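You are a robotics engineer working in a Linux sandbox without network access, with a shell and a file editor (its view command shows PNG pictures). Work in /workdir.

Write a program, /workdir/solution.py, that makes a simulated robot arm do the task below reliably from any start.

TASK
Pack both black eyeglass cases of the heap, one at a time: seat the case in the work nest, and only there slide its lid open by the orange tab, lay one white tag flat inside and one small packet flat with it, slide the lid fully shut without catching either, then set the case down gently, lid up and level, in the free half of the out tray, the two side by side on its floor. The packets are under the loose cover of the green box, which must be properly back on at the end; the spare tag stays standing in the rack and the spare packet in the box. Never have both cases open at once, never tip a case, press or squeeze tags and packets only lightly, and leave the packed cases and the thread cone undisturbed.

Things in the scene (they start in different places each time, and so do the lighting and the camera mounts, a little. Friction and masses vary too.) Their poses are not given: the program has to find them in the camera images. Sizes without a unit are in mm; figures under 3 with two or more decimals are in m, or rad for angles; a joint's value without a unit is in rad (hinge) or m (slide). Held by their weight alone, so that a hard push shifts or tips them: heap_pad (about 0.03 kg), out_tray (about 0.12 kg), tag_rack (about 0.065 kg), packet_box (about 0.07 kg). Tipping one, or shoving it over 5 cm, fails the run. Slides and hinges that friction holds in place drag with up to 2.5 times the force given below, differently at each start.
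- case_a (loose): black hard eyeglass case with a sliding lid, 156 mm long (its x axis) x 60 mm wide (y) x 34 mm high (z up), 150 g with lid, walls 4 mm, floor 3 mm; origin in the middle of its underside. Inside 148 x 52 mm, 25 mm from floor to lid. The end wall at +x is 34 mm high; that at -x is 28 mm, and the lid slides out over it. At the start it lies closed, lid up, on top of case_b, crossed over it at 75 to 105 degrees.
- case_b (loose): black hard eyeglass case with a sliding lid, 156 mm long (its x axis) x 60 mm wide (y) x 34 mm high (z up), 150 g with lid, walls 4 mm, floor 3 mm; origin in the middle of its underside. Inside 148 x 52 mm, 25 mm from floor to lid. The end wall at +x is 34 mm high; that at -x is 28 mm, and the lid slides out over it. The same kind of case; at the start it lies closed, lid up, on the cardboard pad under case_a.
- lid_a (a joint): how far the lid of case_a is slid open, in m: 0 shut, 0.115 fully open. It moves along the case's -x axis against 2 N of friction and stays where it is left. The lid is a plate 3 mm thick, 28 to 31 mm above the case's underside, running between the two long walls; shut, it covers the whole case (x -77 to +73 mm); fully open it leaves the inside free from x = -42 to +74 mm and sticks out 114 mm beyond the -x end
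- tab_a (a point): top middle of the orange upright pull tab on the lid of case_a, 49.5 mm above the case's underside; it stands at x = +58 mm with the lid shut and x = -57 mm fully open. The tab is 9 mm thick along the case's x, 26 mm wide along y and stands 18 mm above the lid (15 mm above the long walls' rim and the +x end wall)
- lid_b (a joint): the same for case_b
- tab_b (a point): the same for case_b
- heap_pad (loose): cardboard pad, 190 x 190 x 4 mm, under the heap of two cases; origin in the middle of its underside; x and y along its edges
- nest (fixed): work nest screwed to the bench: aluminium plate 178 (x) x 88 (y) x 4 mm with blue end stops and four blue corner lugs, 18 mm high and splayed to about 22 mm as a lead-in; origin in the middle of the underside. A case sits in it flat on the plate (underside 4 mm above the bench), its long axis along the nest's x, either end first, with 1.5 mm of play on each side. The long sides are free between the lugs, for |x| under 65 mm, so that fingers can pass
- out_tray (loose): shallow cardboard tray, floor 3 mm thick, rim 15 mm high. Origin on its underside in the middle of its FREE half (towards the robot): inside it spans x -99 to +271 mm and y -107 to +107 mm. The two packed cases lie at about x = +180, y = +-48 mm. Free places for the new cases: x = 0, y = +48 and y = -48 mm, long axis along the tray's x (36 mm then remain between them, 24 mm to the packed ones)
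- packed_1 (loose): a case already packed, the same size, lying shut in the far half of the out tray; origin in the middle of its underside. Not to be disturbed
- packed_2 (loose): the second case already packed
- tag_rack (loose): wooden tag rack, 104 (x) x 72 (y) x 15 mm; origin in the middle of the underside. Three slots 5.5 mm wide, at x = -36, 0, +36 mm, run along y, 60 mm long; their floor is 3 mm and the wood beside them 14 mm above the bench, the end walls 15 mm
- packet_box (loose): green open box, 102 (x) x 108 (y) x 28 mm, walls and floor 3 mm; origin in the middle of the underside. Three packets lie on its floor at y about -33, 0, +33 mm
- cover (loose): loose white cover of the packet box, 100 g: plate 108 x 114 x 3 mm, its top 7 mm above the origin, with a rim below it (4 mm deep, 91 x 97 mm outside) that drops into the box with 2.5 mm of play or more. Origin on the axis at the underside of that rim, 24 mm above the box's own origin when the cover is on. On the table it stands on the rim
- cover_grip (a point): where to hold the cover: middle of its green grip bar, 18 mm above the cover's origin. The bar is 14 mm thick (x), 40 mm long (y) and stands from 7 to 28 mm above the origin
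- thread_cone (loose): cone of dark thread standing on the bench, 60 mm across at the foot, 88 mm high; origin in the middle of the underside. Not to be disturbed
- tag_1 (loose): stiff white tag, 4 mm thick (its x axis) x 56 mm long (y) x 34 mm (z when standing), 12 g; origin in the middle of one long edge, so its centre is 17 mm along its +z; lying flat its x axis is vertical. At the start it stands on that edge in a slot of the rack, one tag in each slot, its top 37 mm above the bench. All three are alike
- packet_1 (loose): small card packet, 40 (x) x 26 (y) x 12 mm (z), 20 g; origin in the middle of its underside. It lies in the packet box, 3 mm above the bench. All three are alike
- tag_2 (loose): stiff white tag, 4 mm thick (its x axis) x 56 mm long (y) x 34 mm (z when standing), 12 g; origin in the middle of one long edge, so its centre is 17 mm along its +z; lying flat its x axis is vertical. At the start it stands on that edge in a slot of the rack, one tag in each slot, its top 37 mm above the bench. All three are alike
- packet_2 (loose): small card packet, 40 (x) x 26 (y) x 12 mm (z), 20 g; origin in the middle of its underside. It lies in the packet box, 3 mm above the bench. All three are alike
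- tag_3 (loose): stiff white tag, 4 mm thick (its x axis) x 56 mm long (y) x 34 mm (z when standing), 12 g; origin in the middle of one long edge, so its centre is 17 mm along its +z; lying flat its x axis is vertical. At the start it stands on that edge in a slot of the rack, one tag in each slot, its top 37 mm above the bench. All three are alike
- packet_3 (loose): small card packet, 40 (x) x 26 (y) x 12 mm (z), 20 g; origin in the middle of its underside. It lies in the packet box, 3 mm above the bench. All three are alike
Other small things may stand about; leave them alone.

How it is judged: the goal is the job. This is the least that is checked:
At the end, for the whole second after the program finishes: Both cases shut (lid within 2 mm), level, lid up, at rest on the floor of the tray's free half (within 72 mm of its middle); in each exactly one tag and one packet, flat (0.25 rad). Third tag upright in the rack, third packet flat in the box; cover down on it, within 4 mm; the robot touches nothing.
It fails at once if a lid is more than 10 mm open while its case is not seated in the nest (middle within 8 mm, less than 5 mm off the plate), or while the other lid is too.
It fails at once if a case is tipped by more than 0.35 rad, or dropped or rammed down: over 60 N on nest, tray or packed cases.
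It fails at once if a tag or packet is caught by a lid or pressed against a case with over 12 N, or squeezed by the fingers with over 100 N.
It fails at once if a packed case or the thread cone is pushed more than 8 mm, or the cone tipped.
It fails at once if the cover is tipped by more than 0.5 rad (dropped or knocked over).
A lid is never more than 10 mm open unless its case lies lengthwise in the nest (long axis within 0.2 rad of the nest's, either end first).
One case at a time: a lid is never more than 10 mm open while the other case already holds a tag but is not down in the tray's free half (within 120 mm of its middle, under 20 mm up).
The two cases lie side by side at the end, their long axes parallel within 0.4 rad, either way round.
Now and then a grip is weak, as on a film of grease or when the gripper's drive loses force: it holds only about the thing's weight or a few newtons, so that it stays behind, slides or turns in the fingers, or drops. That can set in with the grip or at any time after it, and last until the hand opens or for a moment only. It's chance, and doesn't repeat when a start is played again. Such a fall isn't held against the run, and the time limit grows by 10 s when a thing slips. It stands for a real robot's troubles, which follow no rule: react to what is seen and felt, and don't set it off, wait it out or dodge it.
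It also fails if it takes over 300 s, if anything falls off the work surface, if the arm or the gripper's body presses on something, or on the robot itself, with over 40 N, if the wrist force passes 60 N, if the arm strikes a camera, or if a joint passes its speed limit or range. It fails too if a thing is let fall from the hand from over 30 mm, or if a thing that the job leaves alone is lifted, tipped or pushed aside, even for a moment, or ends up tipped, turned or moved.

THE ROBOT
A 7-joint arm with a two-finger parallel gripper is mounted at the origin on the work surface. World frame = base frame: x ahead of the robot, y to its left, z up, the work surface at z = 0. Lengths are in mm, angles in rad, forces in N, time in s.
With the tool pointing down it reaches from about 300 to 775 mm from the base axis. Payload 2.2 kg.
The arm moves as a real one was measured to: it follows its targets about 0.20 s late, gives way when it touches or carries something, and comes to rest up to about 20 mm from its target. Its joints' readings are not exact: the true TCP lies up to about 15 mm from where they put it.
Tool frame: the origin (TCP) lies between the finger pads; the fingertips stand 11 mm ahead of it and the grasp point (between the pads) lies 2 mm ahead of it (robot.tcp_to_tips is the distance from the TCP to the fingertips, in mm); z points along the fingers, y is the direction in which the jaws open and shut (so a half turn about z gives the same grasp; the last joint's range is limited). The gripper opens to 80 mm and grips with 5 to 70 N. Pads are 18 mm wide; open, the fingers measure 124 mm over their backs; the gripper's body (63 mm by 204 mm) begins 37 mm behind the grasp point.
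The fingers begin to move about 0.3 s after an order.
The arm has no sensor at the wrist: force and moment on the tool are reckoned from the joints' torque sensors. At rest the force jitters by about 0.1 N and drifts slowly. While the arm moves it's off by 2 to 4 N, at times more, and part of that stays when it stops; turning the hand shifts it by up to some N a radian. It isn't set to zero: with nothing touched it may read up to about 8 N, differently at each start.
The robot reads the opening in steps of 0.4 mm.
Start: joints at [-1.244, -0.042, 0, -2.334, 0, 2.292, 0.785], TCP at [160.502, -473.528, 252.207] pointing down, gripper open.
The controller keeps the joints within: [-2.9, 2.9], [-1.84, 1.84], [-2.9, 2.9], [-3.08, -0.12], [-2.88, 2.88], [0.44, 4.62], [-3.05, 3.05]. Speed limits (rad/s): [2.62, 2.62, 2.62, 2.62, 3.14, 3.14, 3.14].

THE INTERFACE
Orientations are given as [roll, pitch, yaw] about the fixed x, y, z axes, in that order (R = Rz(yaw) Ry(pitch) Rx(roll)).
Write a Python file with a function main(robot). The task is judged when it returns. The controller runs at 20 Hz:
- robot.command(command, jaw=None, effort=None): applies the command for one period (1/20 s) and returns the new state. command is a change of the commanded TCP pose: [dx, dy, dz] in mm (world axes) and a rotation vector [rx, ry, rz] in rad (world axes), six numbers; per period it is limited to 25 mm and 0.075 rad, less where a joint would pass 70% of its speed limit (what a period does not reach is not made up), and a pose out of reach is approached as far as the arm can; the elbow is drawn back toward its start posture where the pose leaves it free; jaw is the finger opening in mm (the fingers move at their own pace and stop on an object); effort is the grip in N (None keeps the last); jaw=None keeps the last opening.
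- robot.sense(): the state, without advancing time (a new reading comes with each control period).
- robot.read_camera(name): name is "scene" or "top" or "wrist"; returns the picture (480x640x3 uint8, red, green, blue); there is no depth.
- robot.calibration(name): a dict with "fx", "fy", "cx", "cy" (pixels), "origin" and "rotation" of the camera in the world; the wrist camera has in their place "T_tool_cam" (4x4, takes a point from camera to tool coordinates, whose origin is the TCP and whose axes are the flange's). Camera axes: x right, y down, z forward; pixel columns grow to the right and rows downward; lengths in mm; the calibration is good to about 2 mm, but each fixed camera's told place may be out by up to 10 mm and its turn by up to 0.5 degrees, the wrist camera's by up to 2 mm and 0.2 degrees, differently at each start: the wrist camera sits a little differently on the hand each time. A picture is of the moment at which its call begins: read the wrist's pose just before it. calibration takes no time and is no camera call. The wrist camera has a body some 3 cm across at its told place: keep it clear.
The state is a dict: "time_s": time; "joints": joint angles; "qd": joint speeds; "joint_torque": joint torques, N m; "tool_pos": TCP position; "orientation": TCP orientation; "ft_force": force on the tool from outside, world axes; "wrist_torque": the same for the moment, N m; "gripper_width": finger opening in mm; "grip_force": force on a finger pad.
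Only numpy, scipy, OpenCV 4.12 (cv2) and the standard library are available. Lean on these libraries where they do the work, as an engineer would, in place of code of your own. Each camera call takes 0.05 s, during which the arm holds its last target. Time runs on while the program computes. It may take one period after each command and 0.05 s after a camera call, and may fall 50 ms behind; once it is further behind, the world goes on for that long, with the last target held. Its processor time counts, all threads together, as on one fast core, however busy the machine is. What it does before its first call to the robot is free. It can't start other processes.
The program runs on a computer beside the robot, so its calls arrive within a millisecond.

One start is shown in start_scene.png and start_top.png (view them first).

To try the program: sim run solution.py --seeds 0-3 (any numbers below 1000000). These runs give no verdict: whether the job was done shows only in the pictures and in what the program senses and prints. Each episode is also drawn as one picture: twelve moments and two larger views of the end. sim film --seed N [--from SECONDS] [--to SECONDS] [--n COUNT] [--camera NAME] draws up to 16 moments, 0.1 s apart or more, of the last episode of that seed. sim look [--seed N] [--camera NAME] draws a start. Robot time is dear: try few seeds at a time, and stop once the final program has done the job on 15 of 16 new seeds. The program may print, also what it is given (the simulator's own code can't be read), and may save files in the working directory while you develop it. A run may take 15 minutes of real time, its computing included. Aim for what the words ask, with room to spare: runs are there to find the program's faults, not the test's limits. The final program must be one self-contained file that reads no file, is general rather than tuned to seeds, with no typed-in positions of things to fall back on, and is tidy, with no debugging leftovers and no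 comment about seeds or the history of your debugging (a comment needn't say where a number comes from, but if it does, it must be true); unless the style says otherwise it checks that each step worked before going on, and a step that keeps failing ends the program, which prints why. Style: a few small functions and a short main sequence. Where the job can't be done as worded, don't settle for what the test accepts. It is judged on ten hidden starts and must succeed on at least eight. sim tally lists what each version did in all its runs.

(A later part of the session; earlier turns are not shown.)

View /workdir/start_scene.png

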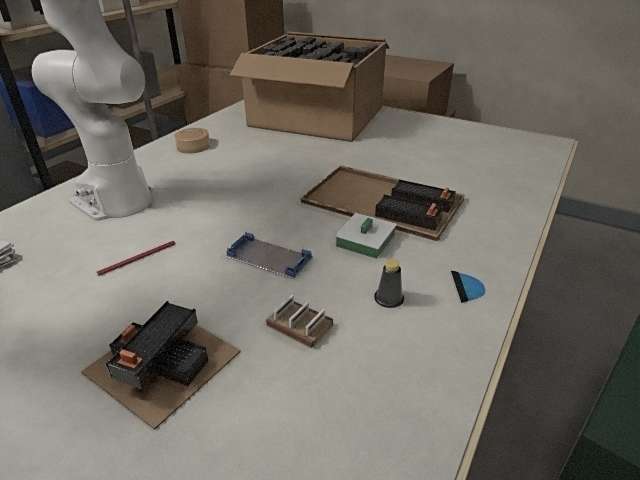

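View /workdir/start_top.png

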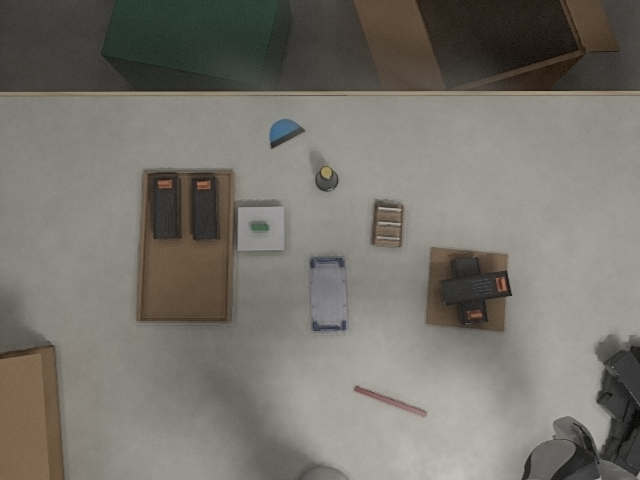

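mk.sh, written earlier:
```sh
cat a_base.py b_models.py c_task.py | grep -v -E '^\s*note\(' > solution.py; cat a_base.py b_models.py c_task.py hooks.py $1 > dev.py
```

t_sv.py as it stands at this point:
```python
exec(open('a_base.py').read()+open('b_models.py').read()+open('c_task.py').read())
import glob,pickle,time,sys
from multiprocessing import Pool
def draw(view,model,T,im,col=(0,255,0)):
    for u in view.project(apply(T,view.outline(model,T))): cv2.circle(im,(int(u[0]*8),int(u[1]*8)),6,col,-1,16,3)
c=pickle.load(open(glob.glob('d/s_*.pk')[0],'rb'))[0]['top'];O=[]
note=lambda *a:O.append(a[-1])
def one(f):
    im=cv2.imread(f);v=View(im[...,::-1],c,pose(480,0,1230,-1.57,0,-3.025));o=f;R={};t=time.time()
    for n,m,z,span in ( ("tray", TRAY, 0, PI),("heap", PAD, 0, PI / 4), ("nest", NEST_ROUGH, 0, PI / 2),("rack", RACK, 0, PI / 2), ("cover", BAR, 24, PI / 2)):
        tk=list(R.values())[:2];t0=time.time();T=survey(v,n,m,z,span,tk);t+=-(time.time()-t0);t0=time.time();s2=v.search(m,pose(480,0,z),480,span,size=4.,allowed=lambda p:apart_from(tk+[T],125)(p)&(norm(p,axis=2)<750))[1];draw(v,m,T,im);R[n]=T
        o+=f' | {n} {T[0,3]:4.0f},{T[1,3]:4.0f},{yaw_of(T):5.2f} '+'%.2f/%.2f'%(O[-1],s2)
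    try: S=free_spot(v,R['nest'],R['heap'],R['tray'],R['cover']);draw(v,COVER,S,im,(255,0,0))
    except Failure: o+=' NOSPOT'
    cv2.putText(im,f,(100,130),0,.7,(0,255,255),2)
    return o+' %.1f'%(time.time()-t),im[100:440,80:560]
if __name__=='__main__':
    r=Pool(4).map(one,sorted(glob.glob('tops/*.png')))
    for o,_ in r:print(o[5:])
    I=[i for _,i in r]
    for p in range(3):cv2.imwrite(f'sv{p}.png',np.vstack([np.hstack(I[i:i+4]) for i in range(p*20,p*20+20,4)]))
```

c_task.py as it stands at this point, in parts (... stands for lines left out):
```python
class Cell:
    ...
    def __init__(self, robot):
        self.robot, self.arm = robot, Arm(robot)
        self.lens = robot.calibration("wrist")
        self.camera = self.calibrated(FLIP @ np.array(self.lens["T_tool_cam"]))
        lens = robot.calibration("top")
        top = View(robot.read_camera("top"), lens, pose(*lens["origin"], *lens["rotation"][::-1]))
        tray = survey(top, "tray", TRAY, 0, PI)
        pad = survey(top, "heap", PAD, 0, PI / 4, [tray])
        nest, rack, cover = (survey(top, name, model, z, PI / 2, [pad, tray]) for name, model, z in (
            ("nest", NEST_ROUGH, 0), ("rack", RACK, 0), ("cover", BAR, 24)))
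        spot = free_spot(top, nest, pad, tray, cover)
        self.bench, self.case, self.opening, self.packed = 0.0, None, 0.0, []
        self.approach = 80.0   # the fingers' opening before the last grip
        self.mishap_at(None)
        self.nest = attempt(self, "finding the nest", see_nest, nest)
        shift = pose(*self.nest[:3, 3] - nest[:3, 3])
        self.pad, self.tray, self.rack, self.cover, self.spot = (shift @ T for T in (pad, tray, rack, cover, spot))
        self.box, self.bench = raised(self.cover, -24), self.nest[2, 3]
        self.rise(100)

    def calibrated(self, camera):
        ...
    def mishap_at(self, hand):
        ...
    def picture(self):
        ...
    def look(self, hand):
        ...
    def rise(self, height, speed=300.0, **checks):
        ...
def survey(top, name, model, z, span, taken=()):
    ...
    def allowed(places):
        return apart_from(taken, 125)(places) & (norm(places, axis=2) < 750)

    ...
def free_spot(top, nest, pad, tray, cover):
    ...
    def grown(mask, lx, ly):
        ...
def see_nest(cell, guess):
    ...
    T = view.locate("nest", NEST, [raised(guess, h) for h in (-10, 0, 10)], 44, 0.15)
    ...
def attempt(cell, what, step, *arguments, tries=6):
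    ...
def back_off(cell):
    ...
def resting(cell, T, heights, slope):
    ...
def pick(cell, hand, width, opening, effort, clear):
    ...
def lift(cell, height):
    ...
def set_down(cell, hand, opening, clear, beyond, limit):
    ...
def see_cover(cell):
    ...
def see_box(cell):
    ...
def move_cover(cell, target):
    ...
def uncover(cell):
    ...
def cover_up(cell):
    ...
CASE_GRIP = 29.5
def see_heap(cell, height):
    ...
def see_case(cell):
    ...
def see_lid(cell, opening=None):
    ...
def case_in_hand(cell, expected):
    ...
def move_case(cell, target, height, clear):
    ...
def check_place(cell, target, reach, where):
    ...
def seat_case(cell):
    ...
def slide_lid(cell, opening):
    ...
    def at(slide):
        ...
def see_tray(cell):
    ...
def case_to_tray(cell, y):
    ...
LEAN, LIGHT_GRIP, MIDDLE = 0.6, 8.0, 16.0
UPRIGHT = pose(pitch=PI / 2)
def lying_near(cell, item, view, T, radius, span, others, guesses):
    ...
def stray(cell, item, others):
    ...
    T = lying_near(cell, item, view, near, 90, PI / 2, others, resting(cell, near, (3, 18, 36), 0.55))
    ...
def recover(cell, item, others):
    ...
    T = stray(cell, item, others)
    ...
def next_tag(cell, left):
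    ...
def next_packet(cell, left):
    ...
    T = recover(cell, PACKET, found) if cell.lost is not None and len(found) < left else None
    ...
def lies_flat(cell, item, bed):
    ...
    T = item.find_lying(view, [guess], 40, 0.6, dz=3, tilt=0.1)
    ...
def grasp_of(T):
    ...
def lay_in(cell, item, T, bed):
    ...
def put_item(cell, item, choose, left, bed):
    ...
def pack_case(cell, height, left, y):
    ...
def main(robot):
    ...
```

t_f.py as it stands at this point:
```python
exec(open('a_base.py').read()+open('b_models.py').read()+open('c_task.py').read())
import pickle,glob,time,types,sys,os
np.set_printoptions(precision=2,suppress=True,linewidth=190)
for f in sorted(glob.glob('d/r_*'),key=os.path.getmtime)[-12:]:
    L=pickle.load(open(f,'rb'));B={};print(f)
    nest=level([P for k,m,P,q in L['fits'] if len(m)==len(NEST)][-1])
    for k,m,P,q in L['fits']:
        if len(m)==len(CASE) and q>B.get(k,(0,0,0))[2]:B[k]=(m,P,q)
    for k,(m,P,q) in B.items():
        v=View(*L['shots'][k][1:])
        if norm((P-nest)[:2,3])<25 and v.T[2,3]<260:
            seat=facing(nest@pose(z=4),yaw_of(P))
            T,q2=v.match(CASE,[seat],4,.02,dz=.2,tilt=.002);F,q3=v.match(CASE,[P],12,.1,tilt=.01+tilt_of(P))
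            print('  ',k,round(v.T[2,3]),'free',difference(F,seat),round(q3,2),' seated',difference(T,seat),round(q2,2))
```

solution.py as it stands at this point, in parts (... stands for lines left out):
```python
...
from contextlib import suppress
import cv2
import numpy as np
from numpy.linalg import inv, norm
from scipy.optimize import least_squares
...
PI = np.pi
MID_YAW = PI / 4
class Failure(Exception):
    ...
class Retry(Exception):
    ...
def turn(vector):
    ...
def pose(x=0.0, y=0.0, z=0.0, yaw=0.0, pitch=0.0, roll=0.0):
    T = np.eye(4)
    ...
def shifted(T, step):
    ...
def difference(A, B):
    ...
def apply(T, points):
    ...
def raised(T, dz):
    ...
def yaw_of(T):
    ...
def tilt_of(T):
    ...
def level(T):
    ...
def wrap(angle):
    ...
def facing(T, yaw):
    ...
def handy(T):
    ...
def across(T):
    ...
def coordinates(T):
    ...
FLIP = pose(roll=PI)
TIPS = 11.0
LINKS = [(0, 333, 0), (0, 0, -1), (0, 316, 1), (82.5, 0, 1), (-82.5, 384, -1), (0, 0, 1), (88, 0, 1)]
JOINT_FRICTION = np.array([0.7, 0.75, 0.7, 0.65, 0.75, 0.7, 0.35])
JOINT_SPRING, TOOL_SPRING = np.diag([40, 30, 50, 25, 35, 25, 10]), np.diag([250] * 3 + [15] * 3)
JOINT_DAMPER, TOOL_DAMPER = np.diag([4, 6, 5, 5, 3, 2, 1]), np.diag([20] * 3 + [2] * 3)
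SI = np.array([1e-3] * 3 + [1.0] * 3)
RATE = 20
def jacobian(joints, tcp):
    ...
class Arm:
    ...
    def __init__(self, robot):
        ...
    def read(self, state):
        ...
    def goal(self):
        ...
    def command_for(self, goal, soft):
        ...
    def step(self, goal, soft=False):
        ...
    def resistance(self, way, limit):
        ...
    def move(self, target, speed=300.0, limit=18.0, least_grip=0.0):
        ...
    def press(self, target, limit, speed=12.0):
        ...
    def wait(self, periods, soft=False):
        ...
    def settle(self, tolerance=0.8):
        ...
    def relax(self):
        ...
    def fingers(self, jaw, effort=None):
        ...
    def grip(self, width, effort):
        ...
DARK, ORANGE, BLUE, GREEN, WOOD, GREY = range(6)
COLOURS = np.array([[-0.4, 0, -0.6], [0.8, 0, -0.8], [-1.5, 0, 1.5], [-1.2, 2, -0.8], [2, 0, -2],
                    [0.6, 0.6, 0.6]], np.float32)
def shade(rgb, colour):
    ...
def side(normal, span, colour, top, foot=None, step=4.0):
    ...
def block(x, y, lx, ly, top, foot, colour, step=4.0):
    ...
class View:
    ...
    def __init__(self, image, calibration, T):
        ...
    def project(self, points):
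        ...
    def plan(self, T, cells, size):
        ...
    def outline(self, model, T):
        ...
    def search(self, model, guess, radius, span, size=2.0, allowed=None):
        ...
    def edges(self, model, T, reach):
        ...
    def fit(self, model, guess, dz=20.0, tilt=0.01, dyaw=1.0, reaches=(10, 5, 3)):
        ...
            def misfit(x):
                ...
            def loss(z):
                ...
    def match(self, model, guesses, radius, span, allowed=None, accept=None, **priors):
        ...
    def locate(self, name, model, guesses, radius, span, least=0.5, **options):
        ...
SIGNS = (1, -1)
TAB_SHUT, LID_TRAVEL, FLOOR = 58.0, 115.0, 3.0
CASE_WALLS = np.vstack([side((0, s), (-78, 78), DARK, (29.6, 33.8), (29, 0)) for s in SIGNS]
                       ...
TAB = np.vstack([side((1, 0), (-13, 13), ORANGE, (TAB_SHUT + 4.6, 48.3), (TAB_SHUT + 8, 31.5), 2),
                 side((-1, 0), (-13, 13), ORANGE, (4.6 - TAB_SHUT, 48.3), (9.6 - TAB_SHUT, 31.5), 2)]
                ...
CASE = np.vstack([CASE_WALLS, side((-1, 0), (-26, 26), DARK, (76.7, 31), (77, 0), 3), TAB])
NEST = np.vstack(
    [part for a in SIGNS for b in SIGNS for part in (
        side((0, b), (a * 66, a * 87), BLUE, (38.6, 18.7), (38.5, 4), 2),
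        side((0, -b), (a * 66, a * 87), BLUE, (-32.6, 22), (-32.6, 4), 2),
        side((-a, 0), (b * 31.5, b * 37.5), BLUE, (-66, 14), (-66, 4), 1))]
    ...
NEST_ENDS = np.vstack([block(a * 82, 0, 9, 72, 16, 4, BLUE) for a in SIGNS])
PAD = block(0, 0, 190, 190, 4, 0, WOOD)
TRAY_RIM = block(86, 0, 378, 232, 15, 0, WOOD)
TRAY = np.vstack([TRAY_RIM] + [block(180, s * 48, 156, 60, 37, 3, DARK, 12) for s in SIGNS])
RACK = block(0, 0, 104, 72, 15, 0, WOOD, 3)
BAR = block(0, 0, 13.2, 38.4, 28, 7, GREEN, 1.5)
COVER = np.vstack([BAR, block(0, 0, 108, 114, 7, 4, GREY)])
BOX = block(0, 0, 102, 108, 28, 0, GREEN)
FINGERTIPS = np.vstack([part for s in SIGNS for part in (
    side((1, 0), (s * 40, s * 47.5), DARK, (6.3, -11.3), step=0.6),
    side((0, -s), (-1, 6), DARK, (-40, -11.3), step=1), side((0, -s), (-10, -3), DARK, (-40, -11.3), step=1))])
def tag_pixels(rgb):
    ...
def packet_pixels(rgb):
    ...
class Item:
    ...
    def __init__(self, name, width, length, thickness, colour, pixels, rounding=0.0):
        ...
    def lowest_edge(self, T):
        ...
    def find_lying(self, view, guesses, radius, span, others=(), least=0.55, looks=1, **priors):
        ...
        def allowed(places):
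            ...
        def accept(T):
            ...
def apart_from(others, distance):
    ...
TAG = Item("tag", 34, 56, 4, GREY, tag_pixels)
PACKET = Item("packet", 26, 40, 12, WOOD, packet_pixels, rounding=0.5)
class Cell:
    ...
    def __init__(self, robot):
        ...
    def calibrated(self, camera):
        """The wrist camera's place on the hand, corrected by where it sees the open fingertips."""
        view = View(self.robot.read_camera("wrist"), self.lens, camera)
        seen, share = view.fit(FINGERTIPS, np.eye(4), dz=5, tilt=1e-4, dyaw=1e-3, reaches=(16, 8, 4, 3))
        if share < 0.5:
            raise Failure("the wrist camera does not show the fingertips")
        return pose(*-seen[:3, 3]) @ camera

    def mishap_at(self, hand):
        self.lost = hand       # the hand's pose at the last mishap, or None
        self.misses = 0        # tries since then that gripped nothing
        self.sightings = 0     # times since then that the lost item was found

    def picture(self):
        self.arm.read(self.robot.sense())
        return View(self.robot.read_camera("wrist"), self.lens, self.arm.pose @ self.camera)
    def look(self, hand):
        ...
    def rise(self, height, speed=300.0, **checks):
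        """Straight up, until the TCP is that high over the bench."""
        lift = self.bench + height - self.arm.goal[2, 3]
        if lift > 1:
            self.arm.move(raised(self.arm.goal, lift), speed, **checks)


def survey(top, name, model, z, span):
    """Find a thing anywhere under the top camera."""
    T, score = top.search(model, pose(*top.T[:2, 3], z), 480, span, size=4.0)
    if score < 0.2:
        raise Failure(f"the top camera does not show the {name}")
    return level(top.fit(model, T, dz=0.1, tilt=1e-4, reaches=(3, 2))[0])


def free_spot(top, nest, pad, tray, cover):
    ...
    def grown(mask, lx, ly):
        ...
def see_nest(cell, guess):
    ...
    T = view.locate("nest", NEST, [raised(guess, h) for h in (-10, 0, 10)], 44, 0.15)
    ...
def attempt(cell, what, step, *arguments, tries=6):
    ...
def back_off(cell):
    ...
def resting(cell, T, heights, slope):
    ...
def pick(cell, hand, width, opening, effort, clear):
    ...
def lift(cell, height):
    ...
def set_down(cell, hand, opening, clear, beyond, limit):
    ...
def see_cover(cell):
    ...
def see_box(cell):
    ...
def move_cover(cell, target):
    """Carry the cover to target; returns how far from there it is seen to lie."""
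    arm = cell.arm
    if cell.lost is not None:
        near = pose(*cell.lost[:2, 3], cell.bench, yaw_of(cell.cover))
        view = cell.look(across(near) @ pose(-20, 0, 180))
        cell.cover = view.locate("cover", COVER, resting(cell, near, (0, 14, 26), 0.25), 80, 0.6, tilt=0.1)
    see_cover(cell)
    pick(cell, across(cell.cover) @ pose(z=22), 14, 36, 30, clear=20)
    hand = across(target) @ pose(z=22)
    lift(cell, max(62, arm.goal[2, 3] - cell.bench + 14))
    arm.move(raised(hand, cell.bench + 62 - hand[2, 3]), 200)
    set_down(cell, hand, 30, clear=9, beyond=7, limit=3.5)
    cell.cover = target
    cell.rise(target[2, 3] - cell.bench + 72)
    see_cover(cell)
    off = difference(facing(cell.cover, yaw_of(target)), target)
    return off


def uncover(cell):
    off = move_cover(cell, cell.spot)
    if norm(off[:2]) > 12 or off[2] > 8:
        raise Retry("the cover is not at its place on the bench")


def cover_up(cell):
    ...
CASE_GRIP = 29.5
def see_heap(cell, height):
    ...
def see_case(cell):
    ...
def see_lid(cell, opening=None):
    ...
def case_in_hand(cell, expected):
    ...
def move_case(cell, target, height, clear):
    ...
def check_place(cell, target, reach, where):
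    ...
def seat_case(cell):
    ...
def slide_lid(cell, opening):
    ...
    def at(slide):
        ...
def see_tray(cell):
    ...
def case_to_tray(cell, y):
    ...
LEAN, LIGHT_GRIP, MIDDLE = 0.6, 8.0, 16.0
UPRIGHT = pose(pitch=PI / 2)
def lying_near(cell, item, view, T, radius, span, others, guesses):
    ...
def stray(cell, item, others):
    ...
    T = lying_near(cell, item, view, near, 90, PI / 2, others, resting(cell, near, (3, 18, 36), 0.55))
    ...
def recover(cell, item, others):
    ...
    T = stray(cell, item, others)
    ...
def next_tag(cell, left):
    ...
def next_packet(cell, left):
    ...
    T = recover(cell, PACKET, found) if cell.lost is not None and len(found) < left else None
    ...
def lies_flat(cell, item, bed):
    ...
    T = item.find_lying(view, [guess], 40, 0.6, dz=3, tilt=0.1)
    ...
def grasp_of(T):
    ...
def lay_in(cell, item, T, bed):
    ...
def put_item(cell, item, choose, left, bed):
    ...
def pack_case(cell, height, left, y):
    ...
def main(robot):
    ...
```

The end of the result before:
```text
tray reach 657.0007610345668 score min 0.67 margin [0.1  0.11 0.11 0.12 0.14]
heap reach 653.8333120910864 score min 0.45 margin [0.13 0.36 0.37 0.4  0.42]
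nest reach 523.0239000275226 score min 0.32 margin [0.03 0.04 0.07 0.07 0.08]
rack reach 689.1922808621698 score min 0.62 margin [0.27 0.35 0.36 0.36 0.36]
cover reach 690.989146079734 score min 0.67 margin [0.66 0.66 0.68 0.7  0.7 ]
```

```bash
cd /workdir && cat > t_n.py <<'E'
exec(open('t_sv.py').read().split('def one')[0])
def one(f):
    im=cv2.imread(f);v=View(im[...,::-1],c,pose(480,0,1230,-1.57,0,-3.025))
    tray=survey(v,'',TRAY,0,PI);pad=survey(v,'',PAD,0,PI/4,[tray]);n=survey(v,'',NEST_ROUGH,0,PI/2,[tray,pad]);s=O[-1];o=[]
    for tk in ([tray,pad,n],[tray,pad,n,tray@pose(180)]):
        T,s2=v.search(NEST_ROUGH,pose(480,0,0),480,PI/2,size=4.,allowed=lambda p:apart_from(tk,125)(p)&(norm(p,axis=2)<750));o+=[round(float(s-s2),2),T[:2,3].round().tolist()]
    return o
if __name__=='__main__':
    r=Pool(4).map(one,sorted(glob.glob('tops/*.png')))
    for x in sorted(r)[:8]:print(x)
E
python3 t_n.py
```

```text
[0.03, [660.0, 320.0], 0.06, [628.0, 172.0]]
[0.04, [668.0, -304.0], 0.06, [624.0, -140.0]]
[0.07, [652.0, 152.0], 0.07, [652.0, 152.0]]
[0.07, [664.0, -344.0], 0.08, [624.0, -224.0]]
[0.08, [660.0, 320.0], 0.12, [620.0, -152.0]]
[0.09, [664.0, -316.0], 0.17, [584.0, -136.0]]
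[0.09, [676.0, 312.0], 0.13, [672.0, 224.0]]
[0.09, [684.0, 304.0], 0.1, [660.0, 132.0]]
```

```bash
cd /workdir && python3 - <<'E'
s=open('c_task.py').read()
a=s.index('        tray = survey(top');b=s.index('        spot = free_spot')
s=s[:a]+'''        tray = survey(top, "tray", TRAY, 0, PI)
        taken = [tray, tray @ pose(180)]
        for name, model, z in (("heap", PAD, 0), ("rack", RACK, 0), ("cover", BAR, 24), ("nest", NEST_ROUGH, 0)):
            taken.append(survey(top, name, model, z, PI / 2, taken))
        pad, rack, cover, nest = taken[2:]
'''+s[b:]
s=s.replace('apart_from(taken, 125)','apart_from(taken, 115)')
open('c_task.py','w').write(s)
E
cat > t_n.py <<'E'
exec(open('t_sv.py').read().split('def one')[0])
def one(f):
    im=cv2.imread(f);v=View(im[...,::-1],c,pose(480,0,1230,-1.57,0,-3.025))
    tray=survey(v,'',TRAY,0,PI);taken=[tray,tray@pose(180)];o=[]
    for name, model, z in (("heap", PAD, 0), ("rack", RACK, 0), ("cover", BAR, 24), ("nest", NEST_ROUGH, 0)):
        T=survey(v,name,model,z,PI/2,taken);d=min(norm((T-U)[:2,3]) for U in taken);taken.append(T)
        s2=v.search(model,pose(480,0,z),480,PI/2,size=4.,allowed=lambda p:apart_from(taken,115)(p)&(norm(p,axis=2)<750))[1]
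        o.append([O[-1],O[-1]-s2,d,T[0,3],abs(T[1,3]),yaw_of(T)])
    return o
if __name__=='__main__':
    r=np.array(Pool(4).map(one,sorted(glob.glob('tops/*.png'))));np.set_printoptions(precision=2,suppress=True);print(r.min(0));print(r.max(0))
E
python3 t_n.py
```

```text
[[  0.45   0.12 697.5  470.38 318.76  -1.58]
 [  0.62   0.27 189.86 609.96 125.91  -0.21]
 [  0.67   0.66 179.74 612.06 128.42  -0.18]
 [  0.32   0.11 192.35 460.09   0.18  -0.17]]
[[  0.97   0.64 756.7  535.12 396.18   1.57]
 [  0.96   0.56 269.85 670.36 181.73   0.23]
 [  0.98   0.98 275.44 670.73 186.19   0.15]
 [  0.69   0.43 230.04 522.6   37.87   0.2 ]]
```

```bash
cd /workdir && python3 - <<'E'
s=open('c_task.py').read()
a=s.index('        taken = [tray, tray');b=s.index('        spot = free_spot')
s=s[:a]+'''        pad = survey(top, "heap", PAD, 0, PI / 4, [tray])
        taken = [tray, tray @ pose(180), pad]
        for name, model, z in (("rack", RACK, 0), ("cover", BAR, 24), ("nest", NEST_ROUGH, 0)):
            taken.append(survey(top, name, model, z, PI / 2, taken))
        rack, cover, nest = taken[3:]
'''+s[b:]
s=s.replace('PI / 4, [tray])\n        taken = [tray, tray @ pose(180), pad]','PI / 4, [tray, tray @ pose(180)])\n        taken = [tray, tray @ pose(180), pad]')
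s=s.replace('''        pad = survey(top, "heap", PAD, 0, PI / 4, [tray, tray @ pose(180)])
        taken = [tray, tray @ pose(180), pad]
        for name, model, z in (("rack", RACK, 0), ("cover", BAR, 24), ("nest", NEST_ROUGH, 0)):
            taken.append(survey(top, name, model, z, PI / 2, taken))
        rack, cover, nest = taken[3:]
''','''        taken = [tray, tray @ pose(180)]
        for thing in (("heap", PAD, 0, PI / 4), ("rack", RACK, 0, PI / 2), ("cover", BAR, 24, PI / 2),
                      ("nest", NEST_ROUGH, 0, PI / 2)):
            taken.append(survey(top, *thing, taken))
        pad, rack, cover, nest = taken[2:]
''')
open('c_task.py','w').write(s)
E
sh mk.sh; sed -n '/^class Cell/,/def calibrated/p' solution.py; sim run dev.py --seeds 100,104-106 | grep -v -E "set down| case \[|packet \[|see |in hand"
```

View /workdir/pics/film_56_103.png

```text
class Cell:
    """The arm, its camera, and where each thing was last seen."""

    def __init__(self, robot):
        self.robot, self.arm = robot, Arm(robot)
        self.lens = robot.calibration("wrist")
        self.camera = self.calibrated(FLIP @ np.array(self.lens["T_tool_cam"]))
        lens = robot.calibration("top")
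        top = View(robot.read_camera("top"), lens, pose(*lens["origin"], *lens["rotation"][::-1]))
        tray = survey(top, "tray", TRAY, 0, PI)
        taken = [tray, tray @ pose(180)]
        for thing in (("heap", PAD, 0, PI / 4), ("rack", RACK, 0, PI / 2), ("cover", BAR, 24, PI / 2),
                      ("nest", NEST_ROUGH, 0, PI / 2)):
            taken.append(survey(top, *thing, taken))
        pad, rack, cover, nest = taken[2:]
        spot = free_spot(top, nest, pad, tray, cover)
        self.bench, self.case, self.opening, self.packed = 0.0, None, 0.0, []
        self.approach = 80.0   # the fingers' opening before the last grip
        self.mishap_at(None)
        self.nest = attempt(self, "finding the nest", see_nest, nest)
        shift = pose(*self.nest[:3, 3] - nest[:3, 3])
        self.pad, self.tray, self.rack, self.cover, self.spot = (shift @ T for T in (pad, tray, rack, cover, spot))
        self.box, self.bench = raised(self.cover, -24), self.nest[2, 3]
        self.rise(100)

    def calibrated(self, camera):
seed 100: ran (195.77 s, 3.17 s of it while the program computed)
  peaks (forces smoothed over 0.04 s; joint_speed as a share of its limit): {'wrist_N': 13.52, 'joint_speed': 0.52}
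  printed:
       0.8    survey tray 0.76
       0.9    survey heap 0.71
       0.9    survey rack 0.72
       1.0    survey cover 0.9
       1.1    survey nest 0.39
      18.3    cover [ 0.229 -0.753 -2.32  -0.012 -0.019 -0.002]
      36.4    place [-1.001 -1.131 -0.582 -0.005 -0.017  0.01 ]
      60.1     tag [492.13   3.11  13.38   1.57   0.    -0.01] 1.0
      96.3    place [-0.549 -1.848 -0.618 -0.002  0.018 -0.004]
     114.5    place [ 1.121 -1.713 -0.625 -0.003 -0.014  0.003]
     137.8     tag [491.76   1.67  12.74   1.57  -0.01  -0.01] 1.0
     142.8 laying in the packet: the grip has gone weak
     180.1    place [ 0.431 -2.503  0.615  0.001 -0.    -0.   ]
     194.3    cover [ 1.028  0.244  0.387 -0.007 -0.003 -0.004]
     194.3 Both cases are packed.
    log 4919_12314
seed 104: ran (188.67 s, 2.83 s of it while the program computed)
  peaks (forces smoothed over 0.04 s; joint_speed as a share of its limit): {'wrist_N': 10.39, 'joint_speed': 0.5}
  printed:
       0.8    survey tray 0.93
       0.9    survey heap 0.86
       1.0    survey rack 0.92
       1.0    survey cover 0.92
       1.1    survey nest 0.5
      18.3    cover [ 0.66  -0.294 -2.191 -0.008 -0.018 -0.   ]
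      36.8    place [ 1.092 -1.48  -0.722 -0.005 -0.016  0.001]
      60.5     tag [482.83 -14.61  12.53   1.67   0.    -0.  ] 1.0
      96.1    place [-0.408 -1.637 -0.048  0.005  0.015 -0.004]
     114.1    place [ 1.141 -1.519 -0.557 -0.004 -0.015  0.003]
     137.9     tag [482.94 -15.49  12.05   1.67  -0.01  -0.01] 1.0
     172.8    place [ 0.146 -1.922  1.167 -0.002  0.001 -0.001]
     187.2    cover [ 1.753 -0.768  0.651 -0.003 -0.005 -0.001]
     187.2 Both cases are packed.
    log 4971_12132
seed 105: ran (195.61 s, 3.21 s of it while the program computed)
  peaks (forces smoothed over 0.04 s; joint_speed as a share of its limit): {'wrist_N': 10.39, 'joint_speed': 0.45}
  printed:
       0.8    survey tray 0.91
       0.9    survey heap 0.9
       1.0    survey rack 0.95
       1.0    survey cover 0.97
       1.2    survey nest 0.51
      18.6    cover [ 1.156  0.765 -1.787  0.004 -0.016  0.006]
      35.1    place [ 0.587 -1.45  -0.731 -0.005 -0.009 -0.005]
      57.3     tag [474.03   2.82  13.43   1.55   0.    -0.02] 1.0
      63.0 laying in the packet: the grip has gone weak
     103.1    place [ 0.228 -1.702 -0.299  0.005  0.003 -0.003]
     121.3    place [ 0.909 -1.846 -0.643 -0.004 -0.013  0.002]
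     143.8     tag [474.25   1.77  12.72   1.58  -0.01  -0.01] 1.0
     179.4    place [ 0.825 -2.103  0.835 -0.002 -0.004 -0.006]
     194.1    cover [ 2.041  0.453  0.019 -0.01   0.002 -0.001]
     194.1 Both cases are packed.
    log 4724_12080
seed 106: ran (200.82 s, 3.77 s of it while the program computed)
  peaks (forces smoothed over 0.04 s; joint_speed as a share of its limit): {'wrist_N': 12.25, 'joint_speed': 0.54}
  printed:
       0.8    survey tray 0.86
       0.9    survey heap 0.9
       1.0    survey rack 0.92
       1.0    survey cover 0.87
       1.1    survey nest 0.56
      18.5    cover [ 0.988 -0.429 -2.041 -0.001 -0.019  0.003]
      36.9    place [ 1.122 -1.32  -0.73  -0.004 -0.013 -0.01 ]
      60.2     tag [468.16  -0.35  13.05   1.71  -0.    -0.01] 1.0
      96.5    place [ 1.889 -0.534  0.292 -0.002  0.003 -0.004]
     114.6    place [ 1.455 -1.986 -0.59  -0.004 -0.012 -0.001]
     138.2     tag [468.28  -0.63  12.16   1.69  -0.03   0.01] 1.0
     173.2    place [ 1.674 -0.539  0.136 -0.019  0.002 -0.005]
     180.4 putting the cover back: the grip has gone weak
     199.4    cover [ 1.693  0.616  0.277 -0.001 -0.003 -0.002]
     199.4 Both cases are packed.
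    log 4711_12350
seed 100 drawn, picture: /workdir/pics/film_60_100.png
seed 104 drawn, picture: /workdir/pics/film_60_104.png
seed 105 drawn, picture: /workdir/pics/film_60_105.png
seed 106 drawn, picture: /workdir/pics/film_60_106.png
4 run
```

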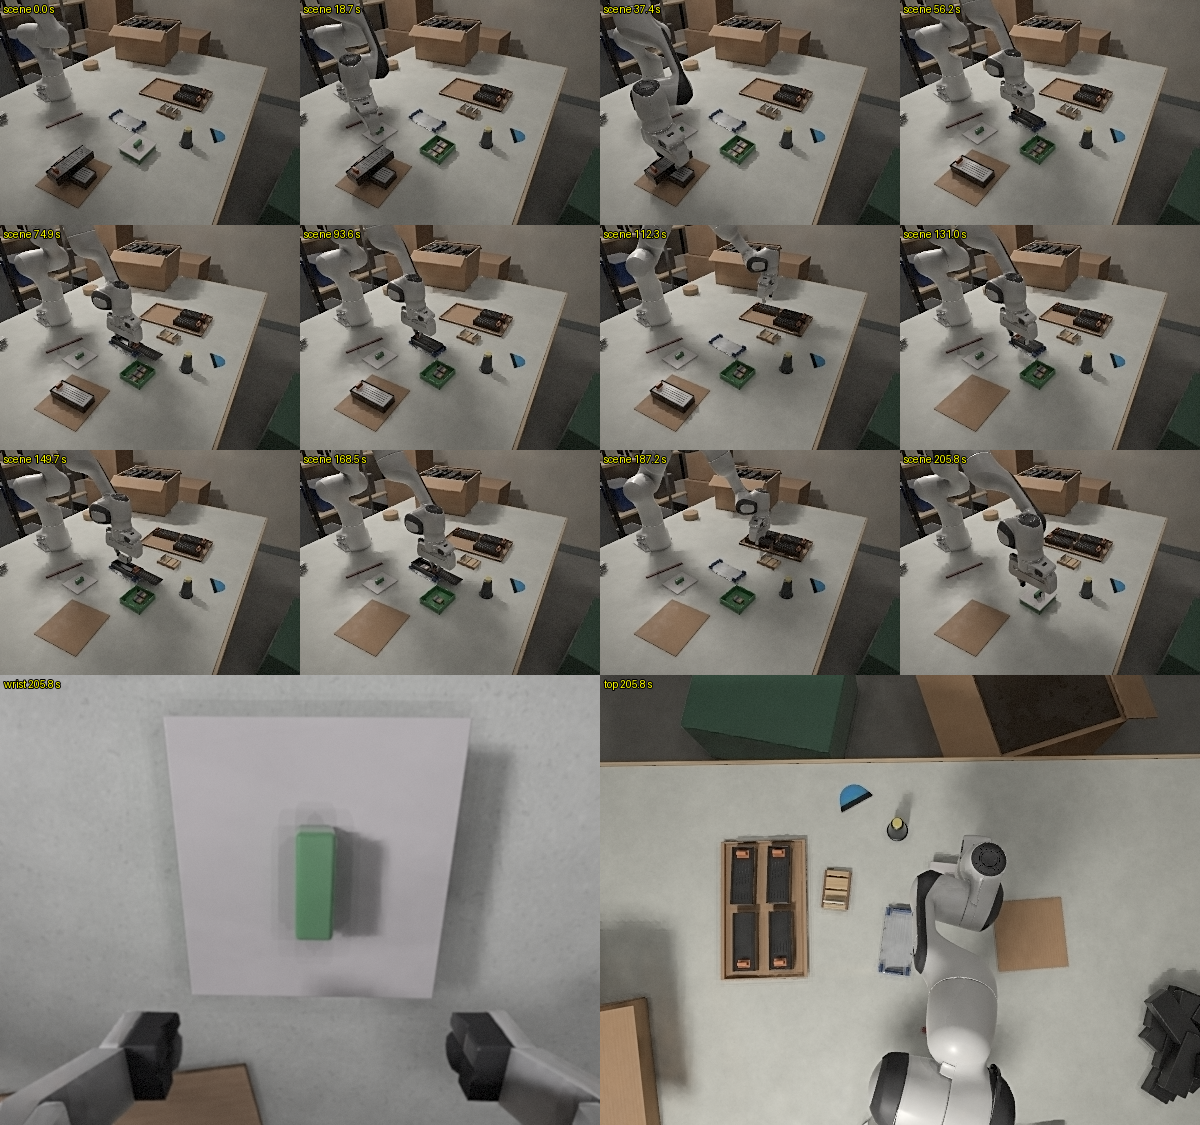

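```bash
cd /workdir && python3 - <<'E'
s=open('c_task.py').read()
a=s.index('        lens = robot.calibration("top")');b=s.index('        self.bench, self.case')
s=s[:a]+'        tray, pad, rack, cover, nest, spot = rough_layout(robot)\n'+s[b:]
s=s.replace('''def survey(top''','''def rough_layout(robot):
    """From the top camera: the tray, the pad, the rack, the cover, the nest and a place to park the cover."""
    lens = robot.calibration("top")
    top = View(robot.read_camera("top"), lens, pose(*lens["origin"], *lens["rotation"][::-1]))
    tray = survey(top, "tray", TRAY, 0, PI)
    taken = [tray, tray @ pose(180)]
    for thing in (("heap", PAD, 0, PI / 4), ("rack", RACK, 0, PI / 2), ("cover", BAR, 24, PI / 2),
                  ("nest", NEST_ROUGH, 0, PI / 2)):
        taken.append(survey(top, *thing, taken))
    pad, rack, cover, nest = taken[2:]
    return tray, pad, rack, cover, nest, free_spot(top, nest, pad, tray, cover)


def survey(top''',1)
s=s.replace('''    def mishap_at(self, hand):
        self.lost = hand       # the hand's pose at the last mishap, or None
''','''    def mishap_at(self, hand):
        self.lost = hand       # the hand's pose at the step's last mishap, or None
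''')
open('c_task.py','w').write(s)
E
sh mk.sh; python3 -m py_compile solution.py; awk 'length>120{print FNR": "length}' solution.py; sed -n '/^def tag_pixels/,/^def free_spot/p' solution.py; md5sum solution.py; sim run solution.py --seeds 110-113
```

```text
def tag_pixels(rgb):
    """Masks of a tag's pale face and of the thin dark lines printed on it."""
    grey = rgb.mean(2)
    ground = cv2.morphologyEx(grey, cv2.MORPH_CLOSE, np.ones((7, 7)))
    pale = (np.ptp(rgb, axis=2) < 0.17 * ground) & (ground > 100)
    return pale, pale & (grey < 0.89 * ground)


def packet_pixels(rgb):
    """Masks of a packet's face, card or blue, and of its blue band."""
    tint = (rgb[..., 0] - rgb[..., 2]) / (rgb.mean(2) + 10)
    face = (abs(tint) > 0.2) & (rgb[..., 1] < rgb.max(2))
    return face, face & (tint < 0)


class Item:
    """A tag or a packet.  Its pose is at its centre: x along its width, y along its length."""

    def __init__(self, name, width, length, thickness, colour, pixels, rounding=0.0):
        self.name, self.width, self.length, self.thickness, self.pixels = name, width, length, thickness, pixels
        self.lying = block(0, 0, width - rounding, length - rounding, thickness / 2, -thickness / 2, colour, 2)
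        self.standing = block(0, 0, thickness, length - rounding, width / 2, -width / 2, colour, 2)

    def lowest_edge(self, T):
        """The middle of the long edge that is lowest when the item has the pose T."""
        edges = apply(T, [[a * self.width / 2, 0, b * self.thickness / 2] for a in SIGNS for b in SIGNS])
        return edges[edges[:, 2].argmin()]

    def find_lying(self, view, guesses, radius, span, others=(), least=0.55, looks=1, **priors):
        """Its pose if the view shows its outline, its face and its marks at one of the best places; else None."""
        face, marks = (cv2.blur(mask.astype(np.float32), (45, 45)) for mask in self.pixels(view.image))
        likely, ruled_out = ((face > 0.5) & (marks > 0.03)).astype(np.float32), []

        def allowed(places):
            free = apart_from(others, 12)(places) & apart_from(ruled_out, 35)(places)
            return free * cv2.remap(likely, view.project(places).astype(np.float32), None, cv2.INTER_NEAREST)

        def accept(T):
            top = view.plan(T @ pose(z=self.thickness / 2), (2 * self.width - 8, 2 * self.length - 8), 0.5)
            face, marks = self.pixels(np.nan_to_num(top))
            return face.mean() > 0.5 and 0.035 < marks.mean() < 0.4

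        for _ in range(looks):
            T, share = view.match(self.lying, guesses, radius, span, allowed, accept, **priors)
            if share > least:
                return T
            ruled_out.append(T)
        return None


def apart_from(others, distance):
    """A search mask that leaves out the places of the other things of a kind."""
    return lambda places: np.all([norm(places[..., :2] - T[:2, 3], axis=2) > distance for T in others], 0)


TAG = Item("tag", 34, 56, 4, GREY, tag_pixels)
PACKET = Item("packet", 26, 40, 12, WOOD, packet_pixels, rounding=0.5)


# ---------------------------------------------------------------- the work cell

class Cell:
    """The arm, its camera, and where each thing was last seen."""

    def __init__(self, robot):
        self.robot, self.arm = robot, Arm(robot)
        self.lens = robot.calibration("wrist")
        self.camera = self.calibrated(FLIP @ np.array(self.lens["T_tool_cam"]))
        tray, pad, rack, cover, nest, spot = rough_layout(robot)
        self.bench, self.case, self.opening, self.packed = 0.0, None, 0.0, []
        self.approach = 80.0   # the fingers' opening before the last grip
        self.mishap_at(None)
        self.nest = attempt(self, "finding the nest", see_nest, nest)
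        shift = pose(*self.nest[:3, 3] - nest[:3, 3])
        self.pad, self.tray, self.rack, self.cover, self.spot = (shift @ T for T in (pad, tray, rack, cover, spot))
        self.box, self.bench = raised(self.cover, -24), self.nest[2, 3]
        self.rise(100)

    def calibrated(self, camera):
        """The wrist camera's place on the hand, corrected by where it sees the open fingertips."""
        view = View(self.robot.read_camera("wrist"), self.lens, camera)
        seen, share = view.fit(FINGERTIPS, np.eye(4), dz=5, tilt=1e-4, dyaw=1e-3, reaches=(16, 8, 4, 3))
        if share < 0.5:
            raise Failure("the wrist camera does not show the fingertips")
        return pose(*-seen[:3, 3]) @ camera

    def mishap_at(self, hand):
        self.lost = hand       # the hand's pose at the step's last mishap, or None
        self.misses = 0        # tries since then that gripped nothing
        self.sightings = 0     # times since then that the lost item was found

    def picture(self):
        self.arm.read(self.robot.sense())
        return View(self.robot.read_camera("wrist"), self.lens, self.arm.pose @ self.camera)

    def look(self, hand):
        self.arm.jaw = 80.0
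        self.arm.move(hand)
        self.arm.settle(2.0)
        return self.picture()

    def rise(self, height, speed=300.0, **checks):
        """Straight up, until the TCP is that high over the bench."""
        lift = self.bench + height - self.arm.goal[2, 3]
        if lift > 1:
            self.arm.move(raised(self.arm.goal, lift), speed, **checks)


def rough_layout(robot):
    """From the top camera: the tray, the pad, the rack, the cover, the nest and a place to park the cover."""
    lens = robot.calibration("top")
    top = View(robot.read_camera("top"), lens, pose(*lens["origin"], *lens["rotation"][::-1]))
    tray = survey(top, "tray", TRAY, 0, PI)
    taken = [tray, tray @ pose(180)]
    for thing in (("heap", PAD, 0, PI / 4), ("rack", RACK, 0, PI / 2), ("cover", BAR, 24, PI / 2),
                  ("nest", NEST_ROUGH, 0, PI / 2)):
        taken.append(survey(top, *thing, taken))
    pad, rack, cover, nest = taken[2:]
    return tray, pad, rack, cover, nest, free_spot(top, nest, pad, tray, cover)


def survey(top, name, model, z, span, taken=()):
    """Find a thing with the top camera: anywhere in the arm's reach, away from the places that are taken."""
    def allowed(places):
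        return apart_from(taken, 115)(places) & (norm(places, axis=2) < 750)

    T, score = top.search(model, pose(*top.T[:2, 3], z), 480, span, size=4.0, allowed=allowed)
    if score < 0.2:
        raise Failure(f"the top camera does not show the {name}")
    return level(top.fit(model, T, dz=0.1, tilt=1e-4, reaches=(3, 2))[0])


def free_spot(top, nest, pad, tray, cover):
3e72efd015bc527d1a3ed25cee1ebdae  solution.py
seed 110: ran (185.43 s, 2.13 s of it while the program computed)
  peaks (forces smoothed over 0.04 s; joint_speed as a share of its limit): {'wrist_N': 12.65, 'joint_speed': 0.53}
  printed:
    Both cases are packed.
seed 111: ran (181.31 s, 1.96 s of it while the program computed)
  peaks (forces smoothed over 0.04 s; joint_speed as a share of its limit): {'wrist_N': 12.35, 'joint_speed': 0.47}
  printed:
    Both cases are packed.
seed 112: ran (196.12 s, 2.67 s of it while the program computed)
  peaks (forces smoothed over 0.04 s; joint_speed as a share of its limit): {'wrist_N': 12.67, 'joint_speed': 0.5}
  printed:
    taking the cover off: the grip has gone weak
    Both cases are packed.
seed 113: ran (195.53 s, 3.03 s of it while the program computed)
  peaks (forces smoothed over 0.04 s; joint_speed as a share of its limit): {'wrist_N': 12.54, 'joint_speed': 0.45}
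  printed:
    laying in the tag: the grip has gone weak
    Both cases are packed.
seed 110 drawn, picture: /workdir/pics/film_64_110.png
seed 111 drawn, picture: /workdir/pics/film_64_111.png
seed 112 drawn, picture: /workdir/pics/film_64_112.png
seed 113 drawn, picture: /workdir/pics/film_64_113.png
4 run
```

```bash
cd /workdir && sim run solution.py --seeds 114-117; sim film --seed 113 --from 52 --to 92 --n 16 --camera wrist
```

```text
seed 114: ran (184.78 s, 2.08 s of it while the program computed)
  peaks (forces smoothed over 0.04 s; joint_speed as a share of its limit): {'wrist_N': 11.18, 'joint_speed': 0.51}
  printed:
    Both cases are packed.
seed 115: ran (198.81 s, 3.26 s of it while the program computed)
  peaks (forces smoothed over 0.04 s; joint_speed as a share of its limit): {'wrist_N': 10.74, 'joint_speed': 0.48}
  printed:
    seating the case: the grip has gone weak
    Both cases are packed.
seed 116: ran (187.73 s, 2.18 s of it while the program computed)
  peaks (forces smoothed over 0.04 s; joint_speed as a share of its limit): {'wrist_N': 13.2, 'joint_speed': 0.43}
  printed:
    Both cases are packed.
seed 117: ran (185.77 s, 1.87 s of it while the program computed)
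  peaks (forces smoothed over 0.04 s; joint_speed as a share of its limit): {'wrist_N': 12.73, 'joint_speed': 0.49}
  printed:
    Both cases are packed.
seed 114 drawn, picture: /workdir/pics/film_68_114.png
seed 115 drawn, picture: /workdir/pics/film_68_115.png
seed 116 drawn, picture: /workdir/pics/film_68_116.png
seed 117 drawn, picture: /workdir/pics/film_68_117.png
4 run
picture: /workdir/pics/part_2_113.png
```

View /workdir/pics/part_2_113.png

```bash
cd /workdir && sim run solution.py --seeds 118-121
```

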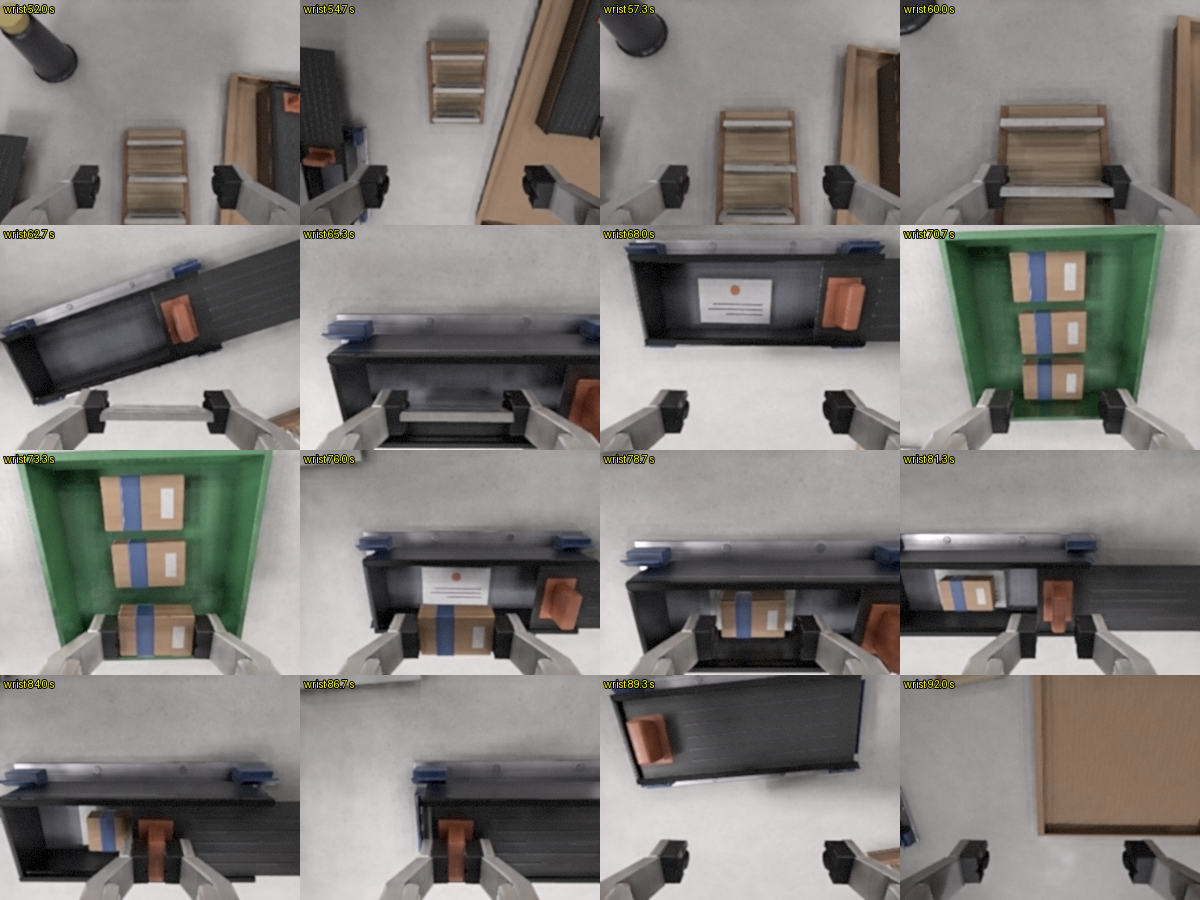

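```text
seed 118: ran (186.93 s, 1.88 s of it while the program computed)
  peaks (forces smoothed over 0.04 s; joint_speed as a share of its limit): {'wrist_N': 11.17, 'joint_speed': 0.47}
  printed:
    Both cases are packed.
seed 119: ran (267.9 s, 3.65 s of it while the program computed)
  peaks (forces smoothed over 0.04 s; joint_speed as a share of its limit): {'wrist_N': 13.56, 'joint_speed': 0.44}
  printed:
    putting the cover back: the cover is not down on the box
    putting the cover back: the cover is not down on the box
    putting the cover back: the cover is not down on the box
    Both cases are packed.
seed 120: ran (184.77 s, 1.87 s of it while the program computed)
  peaks (forces smoothed over 0.04 s; joint_speed as a share of its limit): {'wrist_N': 12.16, 'joint_speed': 0.46}
  printed:
    Both cases are packed.
seed 121: ran (208.52 s, 4.08 s of it while the program computed)
  peaks (forces smoothed over 0.04 s; joint_speed as a share of its limit): {'wrist_N': 13.39, 'joint_speed': 0.44}
  printed:
    laying in the tag: the grip has gone weak
    putting the case in the tray: the grip has gone weak
    Both cases are packed.
seed 118 drawn, picture: /workdir/pics/film_72_118.png
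seed 119 drawn, picture: /workdir/pics/film_72_119.png
seed 120 drawn, picture: /workdir/pics/film_72_120.png
seed 121 drawn, picture: /workdir/pics/film_72_121.png
4 run
```

```bash
cd /workdir && sim film --seed 119 --from 176 --to 192 --n 16 --camera wrist; sim run dev.py --seeds 119 | tail -24
```

```text
picture: /workdir/pics/part_3_119.png
     168.5    set down [ 0.497  0.044 -0.204  0.002 -0.002  0.001]
     170.7    see 0.0
     170.7    place [ 1.156 -1.695  0.752  0.004  0.018 -0.004]
     183.6    set down [ 0.83   0.166  0.749  0.    -0.001 -0.   ]
     185.9    cover [ 3.567  1.151  0.355 -0.003 -0.003 -0.005]
     186.0 putting the cover back: the cover is not down on the box
     197.7    set down [ 0.229  0.206 -2.828  0.002 -0.004 -0.001]
     200.0    cover [ 3.56   1.215 -1.977 -0.    -0.021 -0.003]
     211.1    set down [ 0.651 -0.053  0.72  -0.    -0.001  0.   ]
     213.4    cover [ 3.479  0.264  0.229 -0.006 -0.002 -0.004]
     213.4 putting the cover back: the cover is not down on the box
     225.1    set down [ 0.199  0.226 -2.884  0.002 -0.004 -0.001]
     227.4    cover [ 3.641  0.538 -1.943 -0.001 -0.021 -0.004]
     238.7    set down [ 0.73  -0.133  0.707 -0.    -0.001 -0.   ]
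     241.0    cover [ 3.662  0.125  0.268 -0.006 -0.004 -0.004]
     241.0 putting the cover back: the cover is not down on the box
     252.6    set down [-0.093 -0.081 -2.556  0.002 -0.003 -0.002]
     254.8    cover [ 2.869  0.04  -1.925 -0.001 -0.021 -0.004]
     266.2    set down [ 0.56  -0.197  0.3   -0.001  0.    -0.   ]
     268.6    cover [ 3.068 -0.1    0.204 -0.006 -0.003 -0.003]
     268.6 Both cases are packed.
    log 5018_12138
seed 119 drawn, picture: /workdir/pics/film_73_119.png
1 run
```

```bash
cd /workdir && python3 - <<'E'
s=open('c_task.py').read()
def R(a,b):
    global s
    assert s.count(a)==1,a
    s=s.replace(a,b)
R("    hand = across(target) @ pose(z=22)\n","    hand = across(target @ pose(-cell.bias)) @ pose(z=22)\n")
R('''        raise Retry("the cover is not at its place on the bench")
''','''        raise Retry("the cover is not at its place on the bench")
    cell.bias = np.clip(cell.bias + off[:3] @ cell.spot[:3, 0], -4, 4)
''')
R('''        self.mishap_at(None)
        self.nest''','''        self.bias = 0.0        # how far along the jaws the cover is seen from where the hand put it
        self.mishap_at(None)
        self.nest''')
R('"""A search mask' if 0 else '"""Carry the cover to target; returns','"""Carry the cover to target; returns')
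open('c_task.py','w').write(s)
s=open('b_models.py').read()
R("leaves out the places of the other things of a kind","leaves out everything within distance of the other things")
open('b_models.py','w').write(s)
E
sh mk.sh; md5sum solution.py; sim run dev.py --seeds 119,20 | grep -E "seed|cover|packed|peaks"
```

```text
f71f79b7fe102fad55b505c3b8868e54  solution.py
seed 119: ran (187.46 s, 3.11 s of it while the program computed)
  peaks (forces smoothed over 0.04 s; joint_speed as a share of its limit): {'wrist_N': 12.6, 'joint_speed': 0.44}
       1.1    survey cover 0.96
      18.6    cover [ 2.715  1.247 -1.962 -0.001 -0.02  -0.   ]
     186.0    cover [ 0.889  0.535  0.301 -0.004 -0.002 -0.004]
     186.0 Both cases are packed.
seed 20: ran (196.92 s, 4.12 s of it while the program computed)
  peaks (forces smoothed over 0.04 s; joint_speed as a share of its limit): {'wrist_N': 13.05, 'joint_speed': 0.53}
       0.9    survey cover 0.97
      17.1    cover [ 0.87  -0.895  2.082 -0.023 -0.016 -0.001]
     195.4    cover [-1.682 -0.624  0.234 -0.001 -0.001 -0.002]
     195.4 Both cases are packed.
seed 20 drawn, picture: /workdir/pics/film_75_20.png
seed 119 drawn, picture: /workdir/pics/film_75_119.png
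```

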